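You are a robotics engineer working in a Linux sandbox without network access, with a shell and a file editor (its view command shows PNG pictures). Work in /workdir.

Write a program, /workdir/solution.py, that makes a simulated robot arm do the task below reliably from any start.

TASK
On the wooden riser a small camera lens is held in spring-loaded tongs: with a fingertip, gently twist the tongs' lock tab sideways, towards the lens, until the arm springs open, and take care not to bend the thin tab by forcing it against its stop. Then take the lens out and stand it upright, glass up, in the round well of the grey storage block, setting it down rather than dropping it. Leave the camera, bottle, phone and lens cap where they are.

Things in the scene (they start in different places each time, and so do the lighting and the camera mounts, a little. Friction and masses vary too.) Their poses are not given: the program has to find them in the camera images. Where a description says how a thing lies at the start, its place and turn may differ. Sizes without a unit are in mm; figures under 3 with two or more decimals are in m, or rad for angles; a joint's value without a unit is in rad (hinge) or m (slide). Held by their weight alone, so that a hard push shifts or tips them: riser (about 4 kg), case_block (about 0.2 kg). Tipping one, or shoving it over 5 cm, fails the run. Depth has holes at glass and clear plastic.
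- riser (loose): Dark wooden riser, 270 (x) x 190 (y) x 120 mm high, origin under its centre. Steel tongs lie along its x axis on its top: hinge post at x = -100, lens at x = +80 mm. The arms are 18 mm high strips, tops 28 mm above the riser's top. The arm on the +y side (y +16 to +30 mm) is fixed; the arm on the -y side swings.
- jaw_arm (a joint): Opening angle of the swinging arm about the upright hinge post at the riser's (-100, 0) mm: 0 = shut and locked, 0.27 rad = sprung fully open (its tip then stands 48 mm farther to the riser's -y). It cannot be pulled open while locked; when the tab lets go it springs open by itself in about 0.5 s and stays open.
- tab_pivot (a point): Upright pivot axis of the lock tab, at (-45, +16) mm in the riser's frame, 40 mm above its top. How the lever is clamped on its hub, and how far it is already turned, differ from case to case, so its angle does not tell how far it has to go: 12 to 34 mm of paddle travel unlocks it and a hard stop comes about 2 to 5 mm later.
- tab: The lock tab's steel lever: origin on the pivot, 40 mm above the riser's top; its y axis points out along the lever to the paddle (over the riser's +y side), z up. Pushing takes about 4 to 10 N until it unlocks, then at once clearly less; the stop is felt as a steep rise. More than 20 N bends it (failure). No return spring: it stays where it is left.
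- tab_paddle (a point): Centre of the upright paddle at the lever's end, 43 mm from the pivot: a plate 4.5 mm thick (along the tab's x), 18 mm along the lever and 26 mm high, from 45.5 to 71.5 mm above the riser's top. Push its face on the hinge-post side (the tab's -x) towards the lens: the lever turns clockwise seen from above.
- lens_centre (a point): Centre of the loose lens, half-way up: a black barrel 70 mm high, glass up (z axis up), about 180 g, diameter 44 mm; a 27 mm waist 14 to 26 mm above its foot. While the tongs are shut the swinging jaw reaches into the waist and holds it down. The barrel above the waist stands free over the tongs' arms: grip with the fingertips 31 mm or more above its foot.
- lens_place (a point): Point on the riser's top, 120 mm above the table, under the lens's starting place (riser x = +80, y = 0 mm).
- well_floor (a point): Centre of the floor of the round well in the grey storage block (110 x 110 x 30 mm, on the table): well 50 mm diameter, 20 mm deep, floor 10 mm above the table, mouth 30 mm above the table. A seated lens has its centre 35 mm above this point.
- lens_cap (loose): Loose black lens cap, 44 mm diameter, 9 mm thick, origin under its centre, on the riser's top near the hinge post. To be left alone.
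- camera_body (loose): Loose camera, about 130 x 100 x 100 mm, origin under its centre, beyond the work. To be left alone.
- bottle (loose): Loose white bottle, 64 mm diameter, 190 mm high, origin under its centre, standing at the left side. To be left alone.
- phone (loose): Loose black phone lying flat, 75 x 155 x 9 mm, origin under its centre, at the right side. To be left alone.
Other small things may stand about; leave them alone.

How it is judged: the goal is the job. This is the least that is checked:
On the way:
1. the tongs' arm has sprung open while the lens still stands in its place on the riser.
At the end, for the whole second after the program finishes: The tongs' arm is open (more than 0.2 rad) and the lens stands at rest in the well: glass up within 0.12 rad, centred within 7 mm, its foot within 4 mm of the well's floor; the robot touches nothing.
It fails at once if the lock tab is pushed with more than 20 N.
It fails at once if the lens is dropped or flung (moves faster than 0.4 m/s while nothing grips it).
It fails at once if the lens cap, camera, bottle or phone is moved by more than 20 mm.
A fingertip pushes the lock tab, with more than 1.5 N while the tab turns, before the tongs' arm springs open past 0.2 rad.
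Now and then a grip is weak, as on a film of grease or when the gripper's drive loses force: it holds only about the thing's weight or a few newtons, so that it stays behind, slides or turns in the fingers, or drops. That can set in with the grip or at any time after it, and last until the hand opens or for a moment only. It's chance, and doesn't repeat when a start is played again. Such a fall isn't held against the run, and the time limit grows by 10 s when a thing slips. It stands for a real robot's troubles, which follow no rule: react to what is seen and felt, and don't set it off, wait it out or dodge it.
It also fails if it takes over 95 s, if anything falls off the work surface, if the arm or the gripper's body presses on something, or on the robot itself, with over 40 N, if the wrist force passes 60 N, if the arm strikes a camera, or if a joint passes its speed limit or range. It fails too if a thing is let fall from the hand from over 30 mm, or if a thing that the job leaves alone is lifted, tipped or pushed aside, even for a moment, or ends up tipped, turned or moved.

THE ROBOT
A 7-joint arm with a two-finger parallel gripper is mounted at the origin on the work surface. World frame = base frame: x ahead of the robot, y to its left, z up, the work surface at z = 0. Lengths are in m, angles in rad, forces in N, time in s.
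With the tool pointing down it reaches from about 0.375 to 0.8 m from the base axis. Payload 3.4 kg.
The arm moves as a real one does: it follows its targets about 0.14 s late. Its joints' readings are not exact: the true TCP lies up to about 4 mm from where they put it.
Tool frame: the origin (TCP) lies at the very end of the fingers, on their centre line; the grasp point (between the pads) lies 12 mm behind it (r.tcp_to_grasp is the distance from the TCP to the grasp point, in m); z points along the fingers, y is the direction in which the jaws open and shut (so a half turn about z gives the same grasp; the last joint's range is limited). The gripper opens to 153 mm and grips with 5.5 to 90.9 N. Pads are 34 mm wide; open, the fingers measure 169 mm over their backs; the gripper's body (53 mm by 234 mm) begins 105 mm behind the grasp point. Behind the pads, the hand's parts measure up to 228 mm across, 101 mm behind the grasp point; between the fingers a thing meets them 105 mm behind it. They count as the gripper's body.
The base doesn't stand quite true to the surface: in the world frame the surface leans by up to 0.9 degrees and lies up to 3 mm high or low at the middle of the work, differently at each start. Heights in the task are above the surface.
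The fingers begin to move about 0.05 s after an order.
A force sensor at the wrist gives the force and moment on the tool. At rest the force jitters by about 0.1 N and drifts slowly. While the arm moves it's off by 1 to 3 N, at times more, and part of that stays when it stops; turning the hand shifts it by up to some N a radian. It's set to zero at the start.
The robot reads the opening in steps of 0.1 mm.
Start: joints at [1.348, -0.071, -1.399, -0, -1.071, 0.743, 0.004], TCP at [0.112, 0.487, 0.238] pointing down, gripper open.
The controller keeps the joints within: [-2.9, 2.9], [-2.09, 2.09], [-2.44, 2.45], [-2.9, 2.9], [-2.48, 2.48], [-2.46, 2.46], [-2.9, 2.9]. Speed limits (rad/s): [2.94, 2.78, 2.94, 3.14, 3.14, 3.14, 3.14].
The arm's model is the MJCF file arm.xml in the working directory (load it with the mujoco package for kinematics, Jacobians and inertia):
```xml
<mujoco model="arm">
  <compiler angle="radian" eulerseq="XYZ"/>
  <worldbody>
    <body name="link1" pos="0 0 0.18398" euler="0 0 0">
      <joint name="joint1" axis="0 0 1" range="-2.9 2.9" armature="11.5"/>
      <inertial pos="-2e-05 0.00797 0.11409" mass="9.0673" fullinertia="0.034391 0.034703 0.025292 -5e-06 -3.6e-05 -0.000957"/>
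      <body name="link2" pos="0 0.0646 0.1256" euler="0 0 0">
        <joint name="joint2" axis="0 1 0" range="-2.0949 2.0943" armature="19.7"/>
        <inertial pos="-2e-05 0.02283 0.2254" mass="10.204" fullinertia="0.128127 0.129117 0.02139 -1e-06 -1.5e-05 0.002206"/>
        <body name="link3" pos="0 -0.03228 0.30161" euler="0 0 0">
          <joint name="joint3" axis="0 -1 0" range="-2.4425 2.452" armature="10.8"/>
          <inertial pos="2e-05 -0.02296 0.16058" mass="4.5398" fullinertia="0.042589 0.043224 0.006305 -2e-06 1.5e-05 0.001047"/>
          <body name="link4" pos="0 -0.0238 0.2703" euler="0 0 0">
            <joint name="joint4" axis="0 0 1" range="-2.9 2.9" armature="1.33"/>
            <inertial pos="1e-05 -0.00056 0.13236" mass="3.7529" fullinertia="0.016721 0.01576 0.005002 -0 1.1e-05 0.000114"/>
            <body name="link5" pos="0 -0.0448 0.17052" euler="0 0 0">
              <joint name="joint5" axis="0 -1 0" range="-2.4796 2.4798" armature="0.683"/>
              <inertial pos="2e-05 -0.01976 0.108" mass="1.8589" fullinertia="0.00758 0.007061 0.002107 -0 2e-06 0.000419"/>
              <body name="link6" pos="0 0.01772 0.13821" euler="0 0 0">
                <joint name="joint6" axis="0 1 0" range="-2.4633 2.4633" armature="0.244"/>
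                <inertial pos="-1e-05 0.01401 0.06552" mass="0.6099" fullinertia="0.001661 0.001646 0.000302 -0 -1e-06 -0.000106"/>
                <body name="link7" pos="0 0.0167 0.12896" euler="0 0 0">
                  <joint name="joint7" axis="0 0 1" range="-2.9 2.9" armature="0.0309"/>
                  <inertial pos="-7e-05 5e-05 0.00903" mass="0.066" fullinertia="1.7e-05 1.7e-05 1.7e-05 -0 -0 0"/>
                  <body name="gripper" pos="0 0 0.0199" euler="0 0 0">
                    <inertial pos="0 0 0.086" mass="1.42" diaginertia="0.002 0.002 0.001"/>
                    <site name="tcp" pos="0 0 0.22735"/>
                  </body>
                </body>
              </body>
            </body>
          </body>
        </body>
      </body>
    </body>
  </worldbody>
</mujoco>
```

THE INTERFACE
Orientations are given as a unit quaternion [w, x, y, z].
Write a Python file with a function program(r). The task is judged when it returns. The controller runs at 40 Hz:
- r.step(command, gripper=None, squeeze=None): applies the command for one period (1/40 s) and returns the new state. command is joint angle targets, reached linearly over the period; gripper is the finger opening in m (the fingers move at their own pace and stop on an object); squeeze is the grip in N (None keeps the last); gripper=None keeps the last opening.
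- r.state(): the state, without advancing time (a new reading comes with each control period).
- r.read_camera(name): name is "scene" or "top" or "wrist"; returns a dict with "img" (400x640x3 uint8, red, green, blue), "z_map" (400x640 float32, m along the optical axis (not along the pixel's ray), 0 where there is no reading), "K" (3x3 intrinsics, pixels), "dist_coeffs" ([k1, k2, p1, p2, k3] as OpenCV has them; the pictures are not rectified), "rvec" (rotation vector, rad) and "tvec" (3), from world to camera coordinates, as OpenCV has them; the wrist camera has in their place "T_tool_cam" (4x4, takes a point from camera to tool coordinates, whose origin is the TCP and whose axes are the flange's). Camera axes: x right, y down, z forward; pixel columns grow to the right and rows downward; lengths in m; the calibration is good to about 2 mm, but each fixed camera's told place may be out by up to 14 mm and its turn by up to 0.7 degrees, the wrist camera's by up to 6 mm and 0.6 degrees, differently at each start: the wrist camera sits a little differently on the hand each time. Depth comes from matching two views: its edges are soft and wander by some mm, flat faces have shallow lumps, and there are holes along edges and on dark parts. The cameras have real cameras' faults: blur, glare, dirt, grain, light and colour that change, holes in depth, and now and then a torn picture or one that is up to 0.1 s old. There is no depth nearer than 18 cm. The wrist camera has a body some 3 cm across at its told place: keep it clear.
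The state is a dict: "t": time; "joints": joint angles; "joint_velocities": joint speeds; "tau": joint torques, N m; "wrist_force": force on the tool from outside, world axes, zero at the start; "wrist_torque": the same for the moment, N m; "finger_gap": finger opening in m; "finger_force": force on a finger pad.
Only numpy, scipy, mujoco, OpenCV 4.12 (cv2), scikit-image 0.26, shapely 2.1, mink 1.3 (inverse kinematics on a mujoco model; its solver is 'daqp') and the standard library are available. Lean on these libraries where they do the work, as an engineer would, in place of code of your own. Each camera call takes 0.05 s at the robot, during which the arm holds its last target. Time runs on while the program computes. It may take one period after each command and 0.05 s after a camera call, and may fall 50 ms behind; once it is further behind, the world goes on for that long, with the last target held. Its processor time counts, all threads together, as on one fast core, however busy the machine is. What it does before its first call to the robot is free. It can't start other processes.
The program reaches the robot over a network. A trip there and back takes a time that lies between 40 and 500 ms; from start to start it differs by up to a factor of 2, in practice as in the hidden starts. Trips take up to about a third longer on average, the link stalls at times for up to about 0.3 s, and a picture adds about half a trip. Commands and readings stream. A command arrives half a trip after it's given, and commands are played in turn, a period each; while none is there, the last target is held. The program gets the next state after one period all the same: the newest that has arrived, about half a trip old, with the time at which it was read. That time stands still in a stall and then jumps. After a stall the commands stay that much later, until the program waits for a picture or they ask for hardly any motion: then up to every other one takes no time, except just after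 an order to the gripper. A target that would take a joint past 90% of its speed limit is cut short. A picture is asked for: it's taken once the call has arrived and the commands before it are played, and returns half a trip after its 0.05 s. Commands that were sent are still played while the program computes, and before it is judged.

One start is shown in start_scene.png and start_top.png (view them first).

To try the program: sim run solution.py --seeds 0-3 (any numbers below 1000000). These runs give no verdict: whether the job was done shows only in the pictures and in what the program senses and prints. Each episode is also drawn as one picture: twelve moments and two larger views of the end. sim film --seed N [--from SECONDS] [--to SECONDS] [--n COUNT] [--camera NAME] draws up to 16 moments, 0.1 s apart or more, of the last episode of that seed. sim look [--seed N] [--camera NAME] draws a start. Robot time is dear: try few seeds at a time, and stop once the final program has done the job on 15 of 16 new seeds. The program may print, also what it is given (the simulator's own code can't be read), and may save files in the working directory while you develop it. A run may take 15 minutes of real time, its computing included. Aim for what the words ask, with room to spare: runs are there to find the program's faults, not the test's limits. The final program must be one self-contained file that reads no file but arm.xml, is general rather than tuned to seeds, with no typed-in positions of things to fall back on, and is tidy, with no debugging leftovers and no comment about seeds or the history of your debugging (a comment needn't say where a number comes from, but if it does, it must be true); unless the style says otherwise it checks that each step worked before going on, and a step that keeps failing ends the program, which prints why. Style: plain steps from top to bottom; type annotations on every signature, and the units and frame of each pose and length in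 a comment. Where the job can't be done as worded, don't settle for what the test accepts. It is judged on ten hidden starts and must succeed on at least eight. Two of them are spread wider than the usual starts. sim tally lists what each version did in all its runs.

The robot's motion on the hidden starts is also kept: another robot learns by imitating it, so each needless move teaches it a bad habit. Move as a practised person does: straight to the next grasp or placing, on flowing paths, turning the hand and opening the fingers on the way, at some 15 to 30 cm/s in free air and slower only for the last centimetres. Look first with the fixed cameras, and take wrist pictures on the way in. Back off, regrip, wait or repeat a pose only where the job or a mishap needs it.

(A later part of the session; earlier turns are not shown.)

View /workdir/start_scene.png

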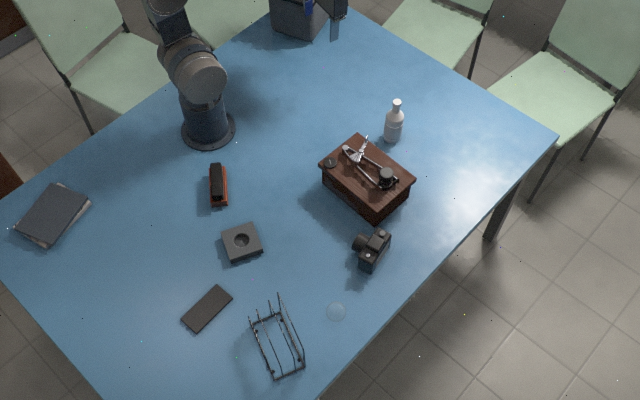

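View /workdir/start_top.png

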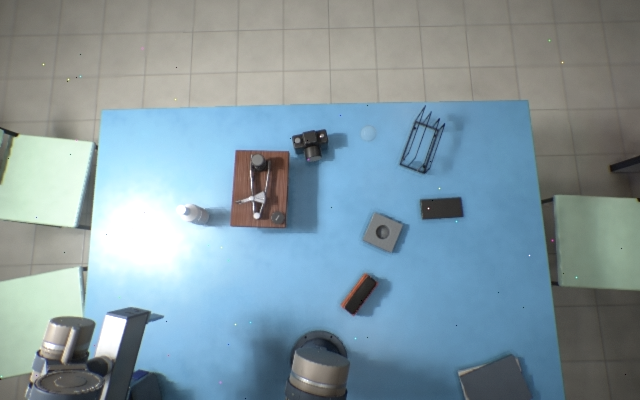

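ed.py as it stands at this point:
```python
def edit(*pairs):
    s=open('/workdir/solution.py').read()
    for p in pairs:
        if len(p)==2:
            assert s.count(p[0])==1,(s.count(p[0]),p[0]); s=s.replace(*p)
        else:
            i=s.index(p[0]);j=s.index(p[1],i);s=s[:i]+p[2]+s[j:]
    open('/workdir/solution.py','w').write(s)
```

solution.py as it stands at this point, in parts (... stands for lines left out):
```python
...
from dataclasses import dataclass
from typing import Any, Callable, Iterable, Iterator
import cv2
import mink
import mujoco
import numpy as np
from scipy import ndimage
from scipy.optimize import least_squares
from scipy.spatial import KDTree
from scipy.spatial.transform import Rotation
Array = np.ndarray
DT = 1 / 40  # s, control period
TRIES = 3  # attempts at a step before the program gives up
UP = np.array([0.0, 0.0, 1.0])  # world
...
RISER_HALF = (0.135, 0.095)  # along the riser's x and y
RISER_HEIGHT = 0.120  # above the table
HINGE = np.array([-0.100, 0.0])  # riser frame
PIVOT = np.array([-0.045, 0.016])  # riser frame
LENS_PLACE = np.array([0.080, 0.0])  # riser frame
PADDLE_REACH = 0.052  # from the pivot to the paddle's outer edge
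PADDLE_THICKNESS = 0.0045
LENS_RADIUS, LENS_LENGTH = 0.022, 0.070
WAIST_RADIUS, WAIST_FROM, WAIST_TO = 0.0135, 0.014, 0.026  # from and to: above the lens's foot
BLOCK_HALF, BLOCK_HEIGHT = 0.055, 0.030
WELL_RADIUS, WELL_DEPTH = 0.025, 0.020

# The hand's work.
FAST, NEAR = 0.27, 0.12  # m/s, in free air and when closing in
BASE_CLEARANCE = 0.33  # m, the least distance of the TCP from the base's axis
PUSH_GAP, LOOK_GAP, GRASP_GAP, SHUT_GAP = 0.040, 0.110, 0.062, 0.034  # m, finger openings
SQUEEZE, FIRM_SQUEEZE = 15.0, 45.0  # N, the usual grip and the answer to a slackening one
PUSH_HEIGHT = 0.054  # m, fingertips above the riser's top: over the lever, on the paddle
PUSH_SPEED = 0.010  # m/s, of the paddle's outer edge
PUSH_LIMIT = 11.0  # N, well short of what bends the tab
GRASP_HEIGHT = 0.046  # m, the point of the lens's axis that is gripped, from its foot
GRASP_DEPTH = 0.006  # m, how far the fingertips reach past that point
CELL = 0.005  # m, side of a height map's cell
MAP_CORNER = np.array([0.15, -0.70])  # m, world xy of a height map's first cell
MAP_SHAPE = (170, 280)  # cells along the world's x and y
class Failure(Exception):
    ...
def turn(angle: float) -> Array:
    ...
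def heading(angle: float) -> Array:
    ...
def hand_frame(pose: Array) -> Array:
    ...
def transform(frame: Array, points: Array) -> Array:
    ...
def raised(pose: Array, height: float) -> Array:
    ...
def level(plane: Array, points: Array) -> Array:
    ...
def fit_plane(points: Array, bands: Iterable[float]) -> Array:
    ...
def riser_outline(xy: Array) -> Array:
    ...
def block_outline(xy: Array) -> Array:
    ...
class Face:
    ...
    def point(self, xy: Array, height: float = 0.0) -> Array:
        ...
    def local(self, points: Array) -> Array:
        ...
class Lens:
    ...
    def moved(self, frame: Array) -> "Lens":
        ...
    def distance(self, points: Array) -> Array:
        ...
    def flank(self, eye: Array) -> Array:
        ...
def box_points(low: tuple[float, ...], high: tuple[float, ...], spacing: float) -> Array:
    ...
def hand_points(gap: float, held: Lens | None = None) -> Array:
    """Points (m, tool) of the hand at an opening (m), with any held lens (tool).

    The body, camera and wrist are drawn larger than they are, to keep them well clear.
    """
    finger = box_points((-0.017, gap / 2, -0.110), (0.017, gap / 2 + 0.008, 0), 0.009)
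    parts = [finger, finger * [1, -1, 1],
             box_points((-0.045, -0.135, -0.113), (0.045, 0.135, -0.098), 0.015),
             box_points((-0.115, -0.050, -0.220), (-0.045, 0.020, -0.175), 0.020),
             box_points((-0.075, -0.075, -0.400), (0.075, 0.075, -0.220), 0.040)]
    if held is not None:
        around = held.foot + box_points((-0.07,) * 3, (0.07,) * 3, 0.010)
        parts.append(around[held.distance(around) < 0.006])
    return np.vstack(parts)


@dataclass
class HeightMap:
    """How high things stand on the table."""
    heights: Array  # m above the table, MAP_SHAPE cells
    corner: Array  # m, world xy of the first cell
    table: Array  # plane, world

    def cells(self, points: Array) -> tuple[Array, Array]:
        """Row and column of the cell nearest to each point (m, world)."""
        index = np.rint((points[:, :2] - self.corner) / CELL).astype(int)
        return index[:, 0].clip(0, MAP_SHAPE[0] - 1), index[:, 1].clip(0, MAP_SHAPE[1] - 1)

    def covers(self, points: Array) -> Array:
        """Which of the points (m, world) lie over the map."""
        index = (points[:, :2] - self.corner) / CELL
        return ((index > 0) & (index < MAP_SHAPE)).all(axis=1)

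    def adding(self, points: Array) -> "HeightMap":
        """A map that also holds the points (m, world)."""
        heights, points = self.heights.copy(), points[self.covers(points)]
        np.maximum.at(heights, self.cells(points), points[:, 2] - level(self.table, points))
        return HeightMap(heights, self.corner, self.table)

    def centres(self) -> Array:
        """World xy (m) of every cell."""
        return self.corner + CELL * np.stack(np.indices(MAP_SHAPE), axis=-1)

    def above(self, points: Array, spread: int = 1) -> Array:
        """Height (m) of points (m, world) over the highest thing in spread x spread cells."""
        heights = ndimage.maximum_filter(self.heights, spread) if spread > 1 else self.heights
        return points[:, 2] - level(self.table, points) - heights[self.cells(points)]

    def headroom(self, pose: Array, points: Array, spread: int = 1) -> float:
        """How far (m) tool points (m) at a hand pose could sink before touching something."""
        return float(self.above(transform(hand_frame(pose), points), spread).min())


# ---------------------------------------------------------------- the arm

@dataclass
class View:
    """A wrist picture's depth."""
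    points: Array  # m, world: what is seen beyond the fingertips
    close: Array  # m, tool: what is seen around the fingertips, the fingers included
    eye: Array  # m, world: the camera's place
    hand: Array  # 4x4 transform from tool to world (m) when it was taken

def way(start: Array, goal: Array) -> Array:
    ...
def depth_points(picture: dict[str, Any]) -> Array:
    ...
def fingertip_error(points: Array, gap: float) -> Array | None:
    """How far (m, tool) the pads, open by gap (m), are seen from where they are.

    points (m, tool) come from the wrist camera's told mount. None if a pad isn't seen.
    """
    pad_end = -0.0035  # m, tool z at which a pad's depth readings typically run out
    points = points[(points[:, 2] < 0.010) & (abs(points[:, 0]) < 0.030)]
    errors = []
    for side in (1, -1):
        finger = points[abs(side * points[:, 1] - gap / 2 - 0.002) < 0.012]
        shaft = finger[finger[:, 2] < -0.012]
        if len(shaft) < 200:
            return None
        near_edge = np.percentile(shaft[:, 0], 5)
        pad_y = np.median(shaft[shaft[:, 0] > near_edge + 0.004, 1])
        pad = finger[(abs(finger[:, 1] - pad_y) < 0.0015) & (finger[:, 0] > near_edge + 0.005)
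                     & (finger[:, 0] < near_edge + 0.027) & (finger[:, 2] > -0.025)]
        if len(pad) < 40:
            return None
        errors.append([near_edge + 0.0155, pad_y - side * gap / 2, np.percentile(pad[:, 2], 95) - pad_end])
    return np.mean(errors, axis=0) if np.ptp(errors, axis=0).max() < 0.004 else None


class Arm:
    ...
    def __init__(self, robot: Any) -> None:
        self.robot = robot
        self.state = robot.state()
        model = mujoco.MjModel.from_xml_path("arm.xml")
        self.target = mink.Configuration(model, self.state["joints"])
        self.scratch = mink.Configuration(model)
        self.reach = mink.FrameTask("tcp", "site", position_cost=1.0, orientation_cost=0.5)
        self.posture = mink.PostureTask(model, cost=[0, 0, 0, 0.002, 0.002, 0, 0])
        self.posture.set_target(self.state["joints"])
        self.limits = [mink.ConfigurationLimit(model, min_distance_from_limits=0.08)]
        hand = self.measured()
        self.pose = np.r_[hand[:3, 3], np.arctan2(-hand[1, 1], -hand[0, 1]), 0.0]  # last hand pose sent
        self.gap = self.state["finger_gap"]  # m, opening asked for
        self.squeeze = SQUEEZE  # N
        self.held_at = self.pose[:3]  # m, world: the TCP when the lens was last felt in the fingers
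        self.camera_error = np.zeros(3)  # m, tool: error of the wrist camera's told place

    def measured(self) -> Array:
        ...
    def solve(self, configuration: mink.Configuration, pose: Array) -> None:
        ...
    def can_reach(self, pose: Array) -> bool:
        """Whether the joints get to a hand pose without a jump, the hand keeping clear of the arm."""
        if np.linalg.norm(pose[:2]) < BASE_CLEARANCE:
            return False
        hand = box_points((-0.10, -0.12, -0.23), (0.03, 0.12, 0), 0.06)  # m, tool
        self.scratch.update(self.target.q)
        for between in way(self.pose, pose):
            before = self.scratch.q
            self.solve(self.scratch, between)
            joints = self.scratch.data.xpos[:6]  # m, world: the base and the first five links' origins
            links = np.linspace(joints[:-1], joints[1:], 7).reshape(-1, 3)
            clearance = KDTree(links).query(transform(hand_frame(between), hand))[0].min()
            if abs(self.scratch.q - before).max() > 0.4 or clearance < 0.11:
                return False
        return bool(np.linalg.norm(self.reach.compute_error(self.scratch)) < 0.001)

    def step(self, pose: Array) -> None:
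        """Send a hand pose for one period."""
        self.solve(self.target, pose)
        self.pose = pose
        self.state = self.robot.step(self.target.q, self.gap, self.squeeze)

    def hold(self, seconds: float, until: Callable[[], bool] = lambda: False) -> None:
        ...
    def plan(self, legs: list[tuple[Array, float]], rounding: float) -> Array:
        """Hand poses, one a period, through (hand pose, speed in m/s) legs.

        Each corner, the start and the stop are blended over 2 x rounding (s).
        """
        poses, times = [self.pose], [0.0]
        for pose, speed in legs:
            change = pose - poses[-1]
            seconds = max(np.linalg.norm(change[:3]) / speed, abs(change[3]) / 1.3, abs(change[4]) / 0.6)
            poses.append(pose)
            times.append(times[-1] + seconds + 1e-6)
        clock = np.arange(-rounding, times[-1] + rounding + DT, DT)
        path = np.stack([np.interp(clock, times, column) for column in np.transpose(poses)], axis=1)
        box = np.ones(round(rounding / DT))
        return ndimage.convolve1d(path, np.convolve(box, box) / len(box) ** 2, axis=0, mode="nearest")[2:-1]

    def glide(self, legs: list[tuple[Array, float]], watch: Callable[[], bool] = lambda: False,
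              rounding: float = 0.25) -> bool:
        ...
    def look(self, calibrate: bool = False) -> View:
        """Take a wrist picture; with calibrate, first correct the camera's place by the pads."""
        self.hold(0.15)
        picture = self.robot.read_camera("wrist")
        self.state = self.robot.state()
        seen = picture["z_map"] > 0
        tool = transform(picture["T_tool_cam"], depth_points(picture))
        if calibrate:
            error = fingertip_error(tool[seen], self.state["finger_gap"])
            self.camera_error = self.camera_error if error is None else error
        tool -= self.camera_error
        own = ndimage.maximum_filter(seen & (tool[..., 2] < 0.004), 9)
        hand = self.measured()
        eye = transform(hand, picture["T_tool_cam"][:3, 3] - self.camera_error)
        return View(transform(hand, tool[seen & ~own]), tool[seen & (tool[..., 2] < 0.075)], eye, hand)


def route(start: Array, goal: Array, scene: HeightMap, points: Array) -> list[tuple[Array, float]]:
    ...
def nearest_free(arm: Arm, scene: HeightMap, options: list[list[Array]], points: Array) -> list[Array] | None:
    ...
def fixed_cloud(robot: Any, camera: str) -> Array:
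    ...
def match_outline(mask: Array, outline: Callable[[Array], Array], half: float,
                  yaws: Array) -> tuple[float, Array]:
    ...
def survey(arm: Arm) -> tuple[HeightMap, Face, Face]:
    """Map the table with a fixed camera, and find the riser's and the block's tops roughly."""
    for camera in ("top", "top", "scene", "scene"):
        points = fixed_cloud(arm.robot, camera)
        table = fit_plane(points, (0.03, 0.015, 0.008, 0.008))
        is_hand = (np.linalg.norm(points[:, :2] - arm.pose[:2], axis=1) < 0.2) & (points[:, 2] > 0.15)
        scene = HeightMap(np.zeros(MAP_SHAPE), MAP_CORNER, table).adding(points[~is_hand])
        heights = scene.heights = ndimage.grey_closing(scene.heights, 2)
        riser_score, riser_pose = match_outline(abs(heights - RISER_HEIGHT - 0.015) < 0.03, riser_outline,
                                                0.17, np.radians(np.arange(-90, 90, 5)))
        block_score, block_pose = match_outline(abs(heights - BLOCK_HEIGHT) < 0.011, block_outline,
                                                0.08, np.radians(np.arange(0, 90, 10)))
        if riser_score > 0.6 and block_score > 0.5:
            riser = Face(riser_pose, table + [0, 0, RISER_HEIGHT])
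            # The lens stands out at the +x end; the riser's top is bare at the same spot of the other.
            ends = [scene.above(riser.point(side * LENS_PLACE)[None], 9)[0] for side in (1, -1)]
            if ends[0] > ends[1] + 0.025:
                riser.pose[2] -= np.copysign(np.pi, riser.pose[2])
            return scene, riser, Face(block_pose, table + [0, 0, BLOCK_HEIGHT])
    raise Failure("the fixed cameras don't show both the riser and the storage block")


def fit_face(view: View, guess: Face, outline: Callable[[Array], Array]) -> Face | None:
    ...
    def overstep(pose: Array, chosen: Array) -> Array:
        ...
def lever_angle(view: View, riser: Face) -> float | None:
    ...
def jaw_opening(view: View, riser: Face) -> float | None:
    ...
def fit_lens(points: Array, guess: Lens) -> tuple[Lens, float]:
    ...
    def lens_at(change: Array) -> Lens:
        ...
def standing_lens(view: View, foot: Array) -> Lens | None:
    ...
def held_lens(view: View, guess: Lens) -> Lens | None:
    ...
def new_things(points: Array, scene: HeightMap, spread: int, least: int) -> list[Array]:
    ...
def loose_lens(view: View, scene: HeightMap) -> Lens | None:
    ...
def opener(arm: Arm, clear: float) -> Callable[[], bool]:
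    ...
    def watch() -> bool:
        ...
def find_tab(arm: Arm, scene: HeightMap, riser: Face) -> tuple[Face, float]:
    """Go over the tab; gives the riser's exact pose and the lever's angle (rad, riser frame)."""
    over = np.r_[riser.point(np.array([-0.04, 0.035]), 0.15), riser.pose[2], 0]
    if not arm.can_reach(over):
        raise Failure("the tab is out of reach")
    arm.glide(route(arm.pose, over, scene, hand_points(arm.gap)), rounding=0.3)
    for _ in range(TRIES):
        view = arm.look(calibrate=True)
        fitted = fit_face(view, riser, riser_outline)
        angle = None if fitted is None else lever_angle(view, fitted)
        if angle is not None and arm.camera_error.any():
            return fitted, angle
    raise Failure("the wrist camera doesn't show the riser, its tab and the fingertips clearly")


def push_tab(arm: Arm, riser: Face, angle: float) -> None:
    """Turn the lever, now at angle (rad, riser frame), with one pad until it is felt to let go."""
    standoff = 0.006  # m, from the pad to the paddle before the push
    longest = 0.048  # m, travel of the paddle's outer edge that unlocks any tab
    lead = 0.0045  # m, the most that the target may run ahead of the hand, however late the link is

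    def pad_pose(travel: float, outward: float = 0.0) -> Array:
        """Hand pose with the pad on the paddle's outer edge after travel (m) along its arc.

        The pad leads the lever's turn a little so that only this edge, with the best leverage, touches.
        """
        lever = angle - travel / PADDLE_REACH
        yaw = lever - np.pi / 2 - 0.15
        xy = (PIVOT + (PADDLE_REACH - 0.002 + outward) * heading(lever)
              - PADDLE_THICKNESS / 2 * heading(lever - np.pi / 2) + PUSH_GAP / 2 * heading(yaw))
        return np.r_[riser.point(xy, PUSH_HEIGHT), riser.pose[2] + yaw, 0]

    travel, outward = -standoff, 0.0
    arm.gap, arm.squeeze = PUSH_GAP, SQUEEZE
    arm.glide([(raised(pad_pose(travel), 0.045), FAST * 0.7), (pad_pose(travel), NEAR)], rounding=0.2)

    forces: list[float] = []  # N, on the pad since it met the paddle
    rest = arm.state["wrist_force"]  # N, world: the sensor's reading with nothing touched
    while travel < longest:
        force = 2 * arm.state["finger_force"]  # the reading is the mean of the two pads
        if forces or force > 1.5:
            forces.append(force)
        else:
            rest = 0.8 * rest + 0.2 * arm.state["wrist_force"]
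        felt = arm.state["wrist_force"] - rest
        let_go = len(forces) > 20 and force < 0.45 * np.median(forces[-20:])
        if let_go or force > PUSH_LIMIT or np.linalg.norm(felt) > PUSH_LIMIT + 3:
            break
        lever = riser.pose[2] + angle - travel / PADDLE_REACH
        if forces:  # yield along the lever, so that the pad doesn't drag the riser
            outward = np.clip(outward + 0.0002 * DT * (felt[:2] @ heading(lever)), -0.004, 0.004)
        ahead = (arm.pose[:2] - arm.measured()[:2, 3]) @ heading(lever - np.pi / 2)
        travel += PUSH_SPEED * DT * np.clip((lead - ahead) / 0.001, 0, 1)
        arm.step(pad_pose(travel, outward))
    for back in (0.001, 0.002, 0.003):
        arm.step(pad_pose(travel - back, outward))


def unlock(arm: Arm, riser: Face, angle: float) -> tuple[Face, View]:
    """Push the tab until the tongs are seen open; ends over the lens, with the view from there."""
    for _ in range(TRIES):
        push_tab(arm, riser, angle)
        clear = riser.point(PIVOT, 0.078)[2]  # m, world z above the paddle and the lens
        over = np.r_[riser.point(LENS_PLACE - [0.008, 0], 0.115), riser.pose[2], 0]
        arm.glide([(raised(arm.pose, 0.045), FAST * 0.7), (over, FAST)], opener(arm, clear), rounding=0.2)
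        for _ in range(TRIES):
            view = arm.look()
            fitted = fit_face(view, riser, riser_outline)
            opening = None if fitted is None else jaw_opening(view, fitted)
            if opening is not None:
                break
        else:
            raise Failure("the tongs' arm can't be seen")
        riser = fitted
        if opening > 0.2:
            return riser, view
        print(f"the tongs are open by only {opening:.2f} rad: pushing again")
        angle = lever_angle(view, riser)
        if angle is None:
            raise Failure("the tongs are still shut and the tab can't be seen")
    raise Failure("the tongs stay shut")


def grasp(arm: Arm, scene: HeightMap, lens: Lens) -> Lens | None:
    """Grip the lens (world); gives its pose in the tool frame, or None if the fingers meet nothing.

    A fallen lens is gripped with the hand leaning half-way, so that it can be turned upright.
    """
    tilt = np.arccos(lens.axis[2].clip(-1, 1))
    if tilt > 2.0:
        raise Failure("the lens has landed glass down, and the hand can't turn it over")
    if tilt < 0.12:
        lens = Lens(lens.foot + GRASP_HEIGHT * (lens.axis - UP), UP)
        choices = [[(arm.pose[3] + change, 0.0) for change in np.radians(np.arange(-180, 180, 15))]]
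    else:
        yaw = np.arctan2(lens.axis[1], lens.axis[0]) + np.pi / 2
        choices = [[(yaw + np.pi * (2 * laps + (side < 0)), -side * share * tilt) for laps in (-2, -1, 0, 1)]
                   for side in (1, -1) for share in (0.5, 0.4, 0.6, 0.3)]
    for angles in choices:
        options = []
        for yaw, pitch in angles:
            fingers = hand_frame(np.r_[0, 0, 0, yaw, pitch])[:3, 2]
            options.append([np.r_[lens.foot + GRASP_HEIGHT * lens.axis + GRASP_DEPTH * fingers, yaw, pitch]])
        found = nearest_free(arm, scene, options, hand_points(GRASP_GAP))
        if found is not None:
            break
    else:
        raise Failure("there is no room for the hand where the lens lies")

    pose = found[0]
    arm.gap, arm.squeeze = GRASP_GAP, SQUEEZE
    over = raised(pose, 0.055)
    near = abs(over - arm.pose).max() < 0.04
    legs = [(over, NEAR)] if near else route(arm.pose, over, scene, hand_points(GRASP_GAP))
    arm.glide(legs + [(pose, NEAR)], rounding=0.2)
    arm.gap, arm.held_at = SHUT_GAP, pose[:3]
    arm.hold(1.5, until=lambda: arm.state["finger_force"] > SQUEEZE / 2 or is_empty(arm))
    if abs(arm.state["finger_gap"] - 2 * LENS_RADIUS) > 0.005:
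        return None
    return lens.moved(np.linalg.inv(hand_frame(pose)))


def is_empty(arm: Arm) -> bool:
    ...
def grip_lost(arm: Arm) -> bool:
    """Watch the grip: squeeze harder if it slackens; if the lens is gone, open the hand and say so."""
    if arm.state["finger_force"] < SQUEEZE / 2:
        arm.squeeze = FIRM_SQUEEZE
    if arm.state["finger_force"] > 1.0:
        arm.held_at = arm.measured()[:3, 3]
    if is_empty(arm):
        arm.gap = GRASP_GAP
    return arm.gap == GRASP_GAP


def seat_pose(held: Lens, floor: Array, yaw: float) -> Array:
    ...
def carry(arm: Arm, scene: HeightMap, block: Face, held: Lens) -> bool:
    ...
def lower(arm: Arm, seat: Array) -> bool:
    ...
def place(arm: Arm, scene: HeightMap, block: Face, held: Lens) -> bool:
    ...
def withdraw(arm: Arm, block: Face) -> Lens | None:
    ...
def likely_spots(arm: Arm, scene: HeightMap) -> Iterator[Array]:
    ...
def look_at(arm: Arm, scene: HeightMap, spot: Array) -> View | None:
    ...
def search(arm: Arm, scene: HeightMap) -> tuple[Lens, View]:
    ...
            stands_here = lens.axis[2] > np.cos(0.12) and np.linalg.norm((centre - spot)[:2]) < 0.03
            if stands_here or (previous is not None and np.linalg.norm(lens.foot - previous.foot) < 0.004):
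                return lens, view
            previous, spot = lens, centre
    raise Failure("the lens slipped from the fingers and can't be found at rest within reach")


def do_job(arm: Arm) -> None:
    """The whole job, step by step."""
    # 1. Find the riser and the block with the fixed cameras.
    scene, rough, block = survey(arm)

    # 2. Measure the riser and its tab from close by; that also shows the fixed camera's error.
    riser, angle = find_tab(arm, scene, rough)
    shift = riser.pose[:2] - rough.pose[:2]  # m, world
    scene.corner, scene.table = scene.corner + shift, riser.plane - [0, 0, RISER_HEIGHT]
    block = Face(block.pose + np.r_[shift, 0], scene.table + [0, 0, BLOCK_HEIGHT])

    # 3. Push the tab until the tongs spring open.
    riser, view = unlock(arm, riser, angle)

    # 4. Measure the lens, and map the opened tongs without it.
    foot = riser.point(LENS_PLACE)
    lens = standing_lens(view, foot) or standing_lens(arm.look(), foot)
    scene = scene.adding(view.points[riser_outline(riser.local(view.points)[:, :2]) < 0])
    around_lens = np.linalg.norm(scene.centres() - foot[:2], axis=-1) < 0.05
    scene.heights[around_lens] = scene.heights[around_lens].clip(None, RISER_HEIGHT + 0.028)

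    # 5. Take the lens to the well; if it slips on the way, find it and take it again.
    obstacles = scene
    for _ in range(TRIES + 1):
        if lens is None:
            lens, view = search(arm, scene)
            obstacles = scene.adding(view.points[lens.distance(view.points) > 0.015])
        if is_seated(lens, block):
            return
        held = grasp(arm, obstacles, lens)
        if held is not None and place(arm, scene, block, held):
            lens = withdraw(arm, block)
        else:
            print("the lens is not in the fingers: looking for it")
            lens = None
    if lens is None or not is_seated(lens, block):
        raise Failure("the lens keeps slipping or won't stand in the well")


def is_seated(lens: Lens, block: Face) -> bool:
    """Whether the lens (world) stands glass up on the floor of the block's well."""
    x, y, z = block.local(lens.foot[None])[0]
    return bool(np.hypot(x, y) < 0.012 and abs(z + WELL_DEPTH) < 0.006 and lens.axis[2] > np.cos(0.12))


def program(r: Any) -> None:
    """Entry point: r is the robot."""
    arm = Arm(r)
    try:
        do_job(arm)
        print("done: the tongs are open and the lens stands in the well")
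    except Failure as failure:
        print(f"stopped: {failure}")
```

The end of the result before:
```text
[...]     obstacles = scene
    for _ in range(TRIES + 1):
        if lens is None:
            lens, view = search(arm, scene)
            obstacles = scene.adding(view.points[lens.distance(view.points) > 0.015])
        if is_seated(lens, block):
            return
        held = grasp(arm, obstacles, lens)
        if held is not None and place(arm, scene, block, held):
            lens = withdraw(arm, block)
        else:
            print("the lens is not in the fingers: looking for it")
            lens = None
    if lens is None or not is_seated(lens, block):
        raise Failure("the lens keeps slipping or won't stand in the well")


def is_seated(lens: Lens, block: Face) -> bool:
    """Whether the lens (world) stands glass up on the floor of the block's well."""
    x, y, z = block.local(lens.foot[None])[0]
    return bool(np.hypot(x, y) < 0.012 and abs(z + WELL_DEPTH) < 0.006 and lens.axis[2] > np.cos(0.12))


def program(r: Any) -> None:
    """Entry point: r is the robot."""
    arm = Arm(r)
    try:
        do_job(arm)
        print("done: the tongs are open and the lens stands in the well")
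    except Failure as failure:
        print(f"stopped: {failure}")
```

```bash
cd /workdir; cat > t2.py <<'E'
import solution as S, numpy as np, glob,pickle,time
np.set_printoptions(precision=1,suppress=True,linewidth=220)
class R:
    def state(s): return s.st
    def step(s,*a): return s.st
    def read_camera(s,n): return s.p
for f in sorted(glob.glob('data/run_*')):
    d=pickle.load(open(f,'rb'));r=R();P=d['pics'];r.st=P[0][2];r.p=P[0][1];a=S.Arm(r);sc,ri,bl=S.survey(a)
    ends=[sc.above(ri.point(s*S.LENS_PLACE)[None],9)[0]*1e3 for s in(1,-1)]
    def V(i,c=False): r.st=P[i][2];r.p=P[i][1];return a.look(c)
    v=V(1,True);pts=v.close+a.camera_error;g=r.st['finger_gap'];o=[]
    pts=pts[(pts[:,2]<.01)&(abs(pts[:,0])<.03)]
    for side in(1,-1):
        fi=pts[abs(side*pts[:,1]-g/2-.002)<.012];sh=fi[fi[:,2]<-.012];ne=np.percentile(sh[:,0],5);py=np.median(sh[sh[:,0]>ne+.004,1])
        pad=fi[(abs(fi[:,1]-py)<.0015)&(fi[:,0]>ne+.005)&(fi[:,0]<ne+.027)&(fi[:,2]>-.025)];o.append([len(sh),len(pad),ne*1e3+15.5,(py-side*g/2)*1e3,np.percentile(pad[:,2],95)*1e3+3.5])
    o=np.array(o);r1=S.fit_face(v,ri,S.riser_outline);L=r1.local(v.points);off=L[(L[:,2]>.056)&(L[:,2]<.078),:2]-S.PIVOT;n=((abs(np.linalg.norm(off,axis=1)-.044)<.016)&(off[:,1]>0)).sum()
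    v2=V(2);r2=S.fit_face(v2,r1,S.riser_outline);L=r2.local(v2.points);off=L[(abs(L[:,2]-.026)<.005)&(L[:,1]<-.024),:2]-S.HINGE;rr=np.linalg.norm(off,axis=1);nj=((rr>.1)&(rr<.2)).sum()
    F=np.array([2*l[3]['finger_force'] for l in d['log'][P[1][3]:P[2][3]]]);i0=np.argmax(F>1.5);i1=i0+np.argmax(F[i0:]<.3);F=F[i0:i1+1]
    ratio=min(F[i]/F[max(0,i-19):i+1].max() for i in range(3,len(F)-6));rise=max(F[i]-F[i-10] for i in range(25,len(F)))
    print(f[9:18],'riser',r1.pose.round(2).tolist(),'lev %.0f'%np.degrees(S.lever_angle(v,r1)),'ends',np.array(ends),'pads',o[:,:2].min(0),o[0,2:]-o[1,2:],'n',n,nj,'moved',((r2.pose-r1.pose)*1e3),'ratio %.2f rise %.1f max %.1f len %d'%(ratio,rise,F.max(),len(F)))
E
python t2.py
```

```text
215305.29 riser [0.53, 0.13, -0.63] lev 90 ends [-73.7 -47.8] pads [1139.  342.] [ 0.1  0.2 -0.8] n 143 1120 moved [-0.  -2.  12.4] ratio 0.72 rise 2.2 max 5.6 len 87
215306.60 riser [0.53, -0.11, 0.31] lev 96 ends [-66.2 -31.1] pads [947. 246.] [-0.4 -0.5 -0.7] n 180 1162 moved [ 0.1 -0.3  8.3] ratio 0.69 rise 2.4 max 5.7 len 132
215307.59 riser [0.54, -0.16, -0.01] lev 108 ends [-70.  -29.9] pads [979. 307.] [0.3 0.1 0.3] n 178 1175 moved [-1.3  0.5  9.8] ratio 0.69 rise 1.8 max 5.3 len 146
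215308.35 riser [0.54, 0.16, -0.51] lev 119 ends [-71.8 -34.3] pads [1127.  348.] [-1.5  0.   0.5] n 210 1034 moved [-0.8 -1.5 13.7] ratio 0.69 rise 2.4 max 6.1 len 169
215419.85 riser [0.54, -0.24, -0.5] lev 95 ends [-71.7 -47.7] pads [1038.  297.] [ 0.5 -0.6  0.4] n 175 1134 moved [-0.9 -1.1 13.2] ratio 0.73 rise 2.1 max 5.5 len 91
215420.45 riser [0.53, 0.29, -0.16] lev 109 ends [-65.8 -34.1] pads [1134.  304.] [ 0.3 -0.2 -0.7] n 206 1140 moved [-0.2 -1.4 15.2] ratio 0.74 rise 2.3 max 6.3 len 137
Traceback (most recent call last):
  File "/workdir/t2.py", line 19, in <module>
    ratio=min(F[i]/F[max(0,i-19):i+1].max() for i in range(3,len(F)-6));rise=max(F[i]-F[i-10] for i in range(25,len(F)))
ValueError: min() iterable argument is empty
```

```bash
cd /workdir; sed -i 's/i0=np.argmax(F>1.5);i1=i0+np.argmax(F\[i0:\]<.3);/i0=np.argmax(F>1.5);i1=np.flatnonzero(F>2.5)[-1]+3;\n    if F[i0:i0+15].min()<1.5:print(F[i0-8:i0+25])\n    /' t2.py; python t2.py
```

```text
215305.29 riser [0.53, 0.13, -0.63] lev 90 ends [-73.7 -47.8] pads [1139.  342.] [ 0.1  0.2 -0.8] n 143 1120 moved [-0.  -2.  12.4] ratio 0.72 rise 2.2 max 5.6 len 86
215306.60 riser [0.53, -0.11, 0.31] lev 96 ends [-66.2 -31.1] pads [947. 246.] [-0.4 -0.5 -0.7] n 180 1162 moved [ 0.1 -0.3  8.3] ratio 0.69 rise 2.4 max 5.7 len 131
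215307.59 riser [0.54, -0.16, -0.01] lev 108 ends [-70.  -29.9] pads [979. 307.] [0.3 0.1 0.3] n 178 1175 moved [-1.3  0.5  9.8] ratio 0.70 rise 1.8 max 5.3 len 143
215308.35 riser [0.54, 0.16, -0.51] lev 119 ends [-71.8 -34.3] pads [1127.  348.] [-1.5  0.   0.5] n 210 1034 moved [-0.8 -1.5 13.7] ratio 0.69 rise 2.4 max 6.1 len 167
215419.85 riser [0.54, -0.24, -0.5] lev 95 ends [-71.7 -47.7] pads [1038.  297.] [ 0.5 -0.6  0.4] n 175 1134 moved [-0.9 -1.1 13.2] ratio 0.74 rise 2.1 max 5.5 len 90
215420.45 riser [0.53, 0.29, -0.16] lev 109 ends [-65.8 -34.1] pads [1134.  304.] [ 0.3 -0.2 -0.7] n 206 1140 moved [-0.2 -1.4 15.2] ratio 0.74 rise 2.3 max 6.3 len 136
Traceback (most recent call last):
  File "/workdir/t2.py", line 18, in <module>
    F=np.array([2*l[3]['finger_force'] for l in d['log'][P[1][3]:P[2][3]]]);i0=np.argmax(F>1.5);i1=np.flatnonzero(F>2.5)[-1]+3;
                                                                                                   ~~~~~~~~~~~~~~~~~~~~~^^^^
IndexError: index -1 is out of bounds for axis 0 with size 0
```

```bash
cd /workdir; python - <<'E'
s=open('t2.py').read()
s=s.replace("    v=V(1,True)","    w=[i for i in range(1,len(P)-1) if P[i+1][3]-P[i][3]>60][0]\n    if w>1: print('RETRY',f,w,len(P))\n    P=[P[0]]+P[w:]\n    v=V(1,True)")
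open('t2.py','w').write(s)
E
python t2.py; cat > t3.py <<'E'
import solution as S, numpy as np, pickle,cv2,sys
exec(open('t2.py').read().split('for f in')[0])
d=pickle.load(open(f'data/run_{sys.argv[1]}.pkl','rb'));P=d['pics'];print([e for e in d['ev']][:3],[(p[0],p[3]) for p in P])
I=[]
for i in(1,2):
    c=P[i][1];h=cv2.applyColorMap(np.clip((c['z_map']-.15)*700,0,255).astype(np.uint8),cv2.COLORMAP_TURBO);h[c['z_map']==0]=0;I.append(np.hstack([c['img'][...,::-1],h]))
cv2.imwrite('m.png',np.vstack(I))
r=R();r.st=P[0][2];r.p=P[0][1];a=S.Arm(r);sc,ri,bl=S.survey(a);r.st=P[1][2];r.p=P[1][1];v=a.look(True);print(a.camera_error*1e3,S.fit_face(v,ri,S.riser_outline))
E
python t3.py 215421.13
```

View /workdir/m.png

```text
215305.29 riser [0.53, 0.13, -0.63] lev 90 ends [-73.7 -47.8] pads [1139.  342.] [ 0.1  0.2 -0.8] n 143 1120 moved [-0.  -2.  12.4] ratio 0.72 rise 2.2 max 5.6 len 86
215306.60 riser [0.53, -0.11, 0.31] lev 96 ends [-66.2 -31.1] pads [947. 246.] [-0.4 -0.5 -0.7] n 180 1162 moved [ 0.1 -0.3  8.3] ratio 0.69 rise 2.4 max 5.7 len 131
215307.59 riser [0.54, -0.16, -0.01] lev 108 ends [-70.  -29.9] pads [979. 307.] [0.3 0.1 0.3] n 178 1175 moved [-1.3  0.5  9.8] ratio 0.70 rise 1.8 max 5.3 len 143
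215308.35 riser [0.54, 0.16, -0.51] lev 119 ends [-71.8 -34.3] pads [1127.  348.] [-1.5  0.   0.5] n 210 1034 moved [-0.8 -1.5 13.7] ratio 0.69 rise 2.4 max 6.1 len 167
215419.85 riser [0.54, -0.24, -0.5] lev 95 ends [-71.7 -47.7] pads [1038.  297.] [ 0.5 -0.6  0.4] n 175 1134 moved [-0.9 -1.1 13.2] ratio 0.74 rise 2.1 max 5.5 len 90
215420.45 riser [0.53, 0.29, -0.16] lev 109 ends [-65.8 -34.1] pads [1134.  304.] [ 0.3 -0.2 -0.7] n 206 1140 moved [-0.2 -1.4 15.2] ratio 0.74 rise 2.3 max 6.3 len 136
RETRY data/run_215421.13.pkl 2 6
215421.13 riser [0.49, 0.3, -0.27] lev 109 ends [-72.7 -38.5] pads [1024.  394.] [ 0.9  0.9 -0.5] n 191 1059 moved [-0.2 -1.7 15.6] ratio 0.78 rise 2.1 max 6.2 len 137
215450.05 riser [0.47, -0.27, -0.24] lev 97 ends [-66.8 -49.2] pads [1092.  323.] [-0.3 -0.1  0.6] n 180 1060 moved [-1.1 -0.6 16.6] ratio 0.80 rise 1.5 max 5.3 len 64
215450.16 riser [0.5, 0.27, 0.68] lev 97 ends [-67.  -39.2] pads [1080.  288.] [-0.7 -0.4  1.2] n 156 1154 moved [-1.   0.  10.1] ratio 0.71 rise 1.8 max 5.5 len 93
215453.83 riser [0.49, 0.09, -0.81] lev 95 ends [-61.7 -33.8] pads [1075.  326.] [ 0.4 -1.   0. ] n 172 1100 moved [ 1.5 -3.4 18.8] ratio 0.79 rise 2.0 max 6.3 len 155
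215458.87 riser [0.48, 0.11, -0.54] lev 98 ends [-61.2 -41.9] pads [1170.  325.] [ 0.2 -1.   2.6] n 152 1066 moved [ 1.1 -1.4 13.9] ratio 0.77 rise 2.1 max 5.9 len 80
215482.35 riser [0.46, -0.3, -0.3] lev 108 ends [-72.3 -43.8] pads [1001.  233.] [-1.1  0.1 -0.4] n 235 1059 moved [-0.9  1.   2.8] ratio 0.76 rise 1.9 max 5.7 len 112
215486.30 riser [0.5, -0.14, 0.2] lev 118 ends [-68.  -36.5] pads [1165.  341.] [-0.2 -0.3 -0.5] n 228 1128 moved [-0.7  0.6  9.1] ratio 0.80 rise 2.0 max 5.9 len 135
215490.78 riser [0.49, 0.13, -0.83] lev 96 ends [-65.5 -41.4] pads [923. 217.] [-0.5 -0.8 -0.4] n 180 1108 moved [ 0.7 -1.5 12.1] ratio 0.79 rise 2.5 max 6.4 len 157
215520.08 riser [0.54, -0.15, 0.12] lev 96 ends [-66.2 -38.4] pads [797. 242.] [-0.5  0.3  0.3] n 195 1058 moved [-1.4 -0.2  8.9] ratio 0.63 rise 0.6 max 5.3 len 68
215650.06 riser [0.55, -0.28, -0.45] lev 101 ends [-65.5 -47.5] pads [941. 273.] [-1.4 -0.6  0.4] n 188 986 moved [-1.3  0.1 14. ] ratio 0.76 rise 1.9 max 5.4 len 69
215662.72 riser [0.63, -0.13, 0.13] lev 93 ends [-72.5 -40. ] pads [1121.  268.] [-0.5 -0.2  1.6] n 139 1129 moved [-0.8  1.  16.5] ratio 0.76 rise 2.3 max 5.8 len 88
215749.57 riser [0.55, -0.27, -0.45] lev 100 ends [-65.5 -47.5] pads [749. 276.] [-0.9 -0.6  1.1] n 190 809 moved [-0.4 -0.3 16.4] ratio 0.78 rise 1.9 max 5.7 len 70
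215752.44 riser [0.63, -0.13, 0.14] lev 93 ends [-72.5 -40. ] pads [1059.  263.] [-0.5 -0.3  1. ] n 153 1093 moved [-0.6  1.2 13.4] ratio 0.75 rise 2.4 max 5.8 len 88
215756.28 riser [0.54, 0.12, -0.15] lev 96 ends [-66.4 -34.8] pads [1003.  265.] [-1.6 -0.2  0.6] n 180 1109 moved [ 0.2 -1.  14.6] ratio 0.68 rise 2.3 max 6.3 len 126
215777.69 riser [0.52, -0.17, -0.17] lev 96 ends [-67.4 -43.7] pads [1129.  305.] [-1.   0.1  0.3] n 224 1095 moved [-0.2  0.3 15.9] ratio 0.72 rise 2.2 max 5.9 len 94
[('jaw_opening', 359, 359, 4, 0.2671811478742556), ('standing_lens', 359, 359, 4, array([ 0.6,  0.3,  0.1,  0. , -0. ,  1. ])), ('grasp', 359, 414, 4, array([-0.,  0.,  0., -0.,  0., -1.]))] [('top', 0), ('wrist', 84), ('wrist', 90), ('wrist', 359), ('wrist', 530), ('wrist', 667)]
[0. 0. 0.] Face(pose=array([ 0.5,  0.3, -0.3]), plane=array([-0. , -0. ,  0.1]))
```

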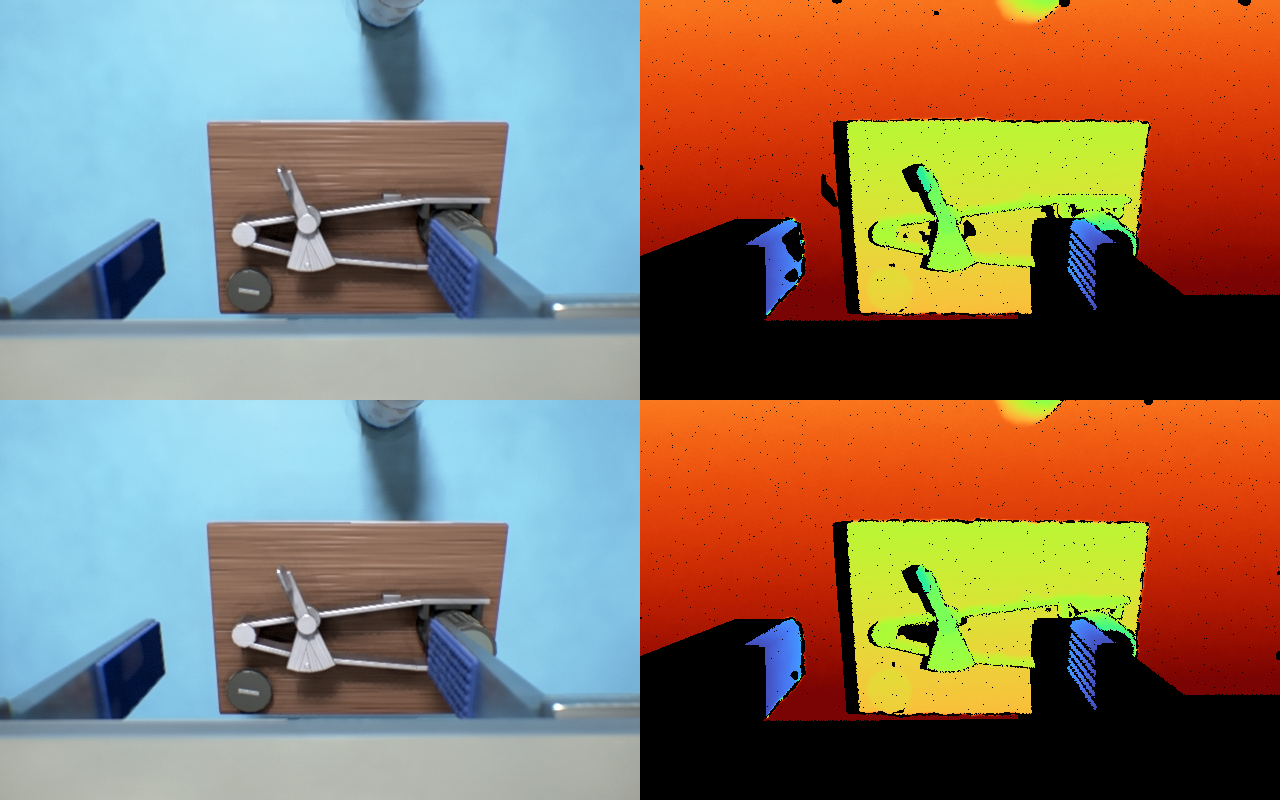

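```bash
cd /workdir; python - <<'E'
from ed import edit
edit(
("BASE_CLEARANCE = 0.33  #","JOINT_SPEED = 1.8  # rad/s, the most that any joint is asked for\nBASE_CLEARANCE = 0.31  #"),
("    return np.mean(errors, axis=0) if np.ptp","\n\nclass Arm",'''    errors = np.array(errors)
    if np.ptp(errors[:, :2], axis=0).max() > 0.004:
        return None
    return np.r_[errors[:, :2].mean(axis=0), errors[:, 2].max()]  # holes only ever shorten a pad
'''),
("        self.camera_error = np.zeros(3)  # m, tool: error of the wrist camera's told place\n",
 "        self.camera_error: Array | None = None  # m, tool: error of the wrist camera's told place\n"),
("    def look(","        own =",'''    def look(self) -> View | None:
        """Take a wrist picture. The first to show both pads corrects the camera's place; None until then."""
        self.hold(0.15)
        picture = self.robot.read_camera("wrist")
        self.state = self.robot.state()
        seen = picture["z_map"] > 0
        tool = transform(picture["T_tool_cam"], depth_points(picture))
        if self.camera_error is None:
            self.camera_error = fingertip_error(tool[seen], self.state["finger_gap"])
            if self.camera_error is None:
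                return None
        tool -= self.camera_error
'''),
("tool[..., 2] < 0.075)], eye, hand)","tool[..., 2] < 0.075)], eye)"),
("    hand: Array  # 4x4 transform from tool to world (m) when it was taken\n",""),
('''        """Send a hand pose for one period."""
        self.solve(self.target, pose)
        self.pose = pose
        self.state = self.robot.step(self.target.q, self.gap, self.squeeze)
''','''        """Send a hand pose for one period, or spread it over more if a joint would be too fast."""
        before = self.target.q
        self.solve(self.target, pose)
        self.pose = pose
        periods = 1 + int(abs(self.target.q - before).max() / (JOINT_SPEED * DT))
        for joints in np.linspace(before, self.target.q, periods + 1)[1:]:
            self.state = self.robot.step(joints, self.gap, self.squeeze)
'''),
("abs(change[3]) / 1.3, abs(change[4]) / 0.6)","abs(change[3]) / 1.3 + abs(change[4]) / 0.7)"),
("            if abs(self.scratch.q - before).max() > 0.4 or clearance < 0.11:",
 "            room = (self.scratch.model.jnt_range[:, 1] - abs(self.scratch.q)).min()  # rad, to a joint's end\n            if abs(self.scratch.q - before).max() > 0.4 or clearance < 0.11 or room < 0.1:"),
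("    def step(self, pose",'''    def nearer_yaw(self, yaw: float) -> float:
        """Of the yaws (rad, world) a half turn apart, which set the jaws alike, the nearest to the hand's."""
        return yaw + np.pi * round((self.pose[3] - yaw) / np.pi)

    def step(self, pose'''),
("            # The lens stands out at the +x end; the riser's top is bare at the same spot of the other.\n","            # The lens, at the +x end, stands higher than the hinge at the other.\n"),
("ends[1] + 0.025","ends[1] + 0.005"),
("    over = np.r_[riser.point(np.array([-0.04","    raise Failure(\"the wrist camera doesn't show the riser",'''    over = riser.point(np.array([-0.04, 0.035]), 0.15)  # m, world
    swings = (0.0, 0.65, -1.1)  # rad: the hand's turn from the riser for the picture and through any push
    options = [[np.r_[over, riser.pose[2] + half_turn + swing, 0] for swing in swings]
               for half_turn in (0, -np.pi, np.pi)]
    found = nearest_free(arm, scene, options, hand_points(PUSH_GAP))
    if found is None:
        raise Failure("the tab is out of reach")
    arm.glide(route(arm.pose, found[0], scene, hand_points(arm.gap)), rounding=0.3)
    for _ in range(2 * TRIES):
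        view = arm.look()
        fitted = None if view is None else fit_face(view, riser, riser_outline)
        angle = None if fitted is None else lever_angle(view, fitted)
        if angle is not None:
            return fitted, angle
'''),
("riser.point(xy, PUSH_HEIGHT), riser.pose[2] + yaw, 0]","riser.point(xy, PUSH_HEIGHT), arm.nearer_yaw(riser.pose[2] + yaw), 0]"),
("0.115), riser.pose[2], 0]","0.115), arm.nearer_yaw(riser.pose[2]), 0]"),
("    while travel < longest:\n","    deadline = arm.state[\"t\"] + 15.0  # s\n    while travel < longest and arm.state[\"t\"] < deadline:\n"),
("        let_go = len(forces)","            break",'''        let_go = len(forces) > 3 and force < 0.5 * max(forces[-20:])
        at_stop = len(forces) > 25 and force > forces[-10] + 4.0
        if let_go or at_stop or force > PUSH_LIMIT or np.linalg.norm(felt) > PUSH_LIMIT + 3:
'''),
('''arm.state["finger_force"] > SQUEEZE / 2 or is_empty''','''arm.state["finger_force"] > 3.0 or is_empty'''),
('''        arm.squeeze = FIRM_SQUEEZE
''','''        arm.squeeze = FIRM_SQUEEZE
    elif arm.state["finger_force"] > 2 * SQUEEZE:
        arm.squeeze = SQUEEZE
'''),
("squeeze harder if it slackens;","squeeze harder while it is slack;"),
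)
s=open('solution.py').read()
i=s.index("def is_seated(");j=s.index("def program(");blk=s[i:j];s=s[:i]+s[j:];s=s.replace("def do_job(",blk+"def do_job(");open('solution.py','w').write(s)
E
cat > x_rare.py <<'E'

_nf=nearest_free;_cnt=[0]
def nearest_free(arm,scene,options,points):
    _cnt[0]+=1
    if _cnt[0]==1: options=options[1:]     # force the half-turned hand
    return _nf(arm,scene,options,points)
_ls=likely_spots
def likely_spots(arm,scene):
    g=_ls(arm,scene);next(g)               # force the fixed-camera search
    arm.glide([(raised(arm.pose,.03),.2)]);arm.hold(.7)
    for s in g: print('spot',s.round(3));yield s
def _setup(R,arm):
    rng=np.random.default_rng();st={'n':0,'at':int(rng.uniform(30,70)),'p':0}
    def hook(g):
        global PUSH_LIMIT
        if g==PUSH_GAP and arm.state['finger_force']>1: st['p']+=1
        PUSH_LIMIT=1.0 if st['p']==40 else 11.0   # force an early end of the first push
        if g==SHUT_GAP and arm.state['finger_force']>5 or st['n']>=st['at']: st['n']+=1
        if st['at']<=st['n']<st['at']+4: return 0.05
        return g
    R.hook=hook
E
python mkdev.py x_rare.py; sim run dev.py --seeds 19-22 | grep -v drawn
```

```text
seed 19: ran (1.74 s, 0.14 s of it while the program computed)
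  peaks (forces smoothed over 0.04 s; joint_speed as a share of its limit): {'wrist_N': 0.03, 'joint_speed': 0.0}
  printed:
    STOPPED the tab is out of reach
    tag 215995.41 min grip -1
seed 20: ran (10.39 s, 0.32 s of it while the program computed)
  peaks (forces smoothed over 0.04 s; joint_speed as a share of its limit): {'wrist_N': 6.23, 'joint_speed': 0.32}
  printed:
    9.0-9.0 jaw_opening 0.027186220359321805
    the tongs are open by only 0.03 rad: pushing again
    STOPPED the tongs are still shut and the tab can't be seen
    tag 216006.00 min grip -1
seed 21: ran (1.72 s, 0.17 s of it while the program computed)
  peaks (forces smoothed over 0.04 s; joint_speed as a share of its limit): {'wrist_N': 0.05, 'joint_speed': 0.0}
  printed:
    STOPPED the tab is out of reach
    tag 215995.37 min grip -1
seed 22: ran (10.76 s, 0.32 s of it while the program computed)
  peaks (forces smoothed over 0.04 s; joint_speed as a share of its limit): {'wrist_N': 6.61, 'joint_speed': 0.34}
  printed:
    9.3-9.3 jaw_opening 0.02857646438046217
    the tongs are open by only 0.03 rad: pushing again
    STOPPED the tongs are still shut and the tab can't be seen
    tag 216006.55 min grip -1
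4 run
```

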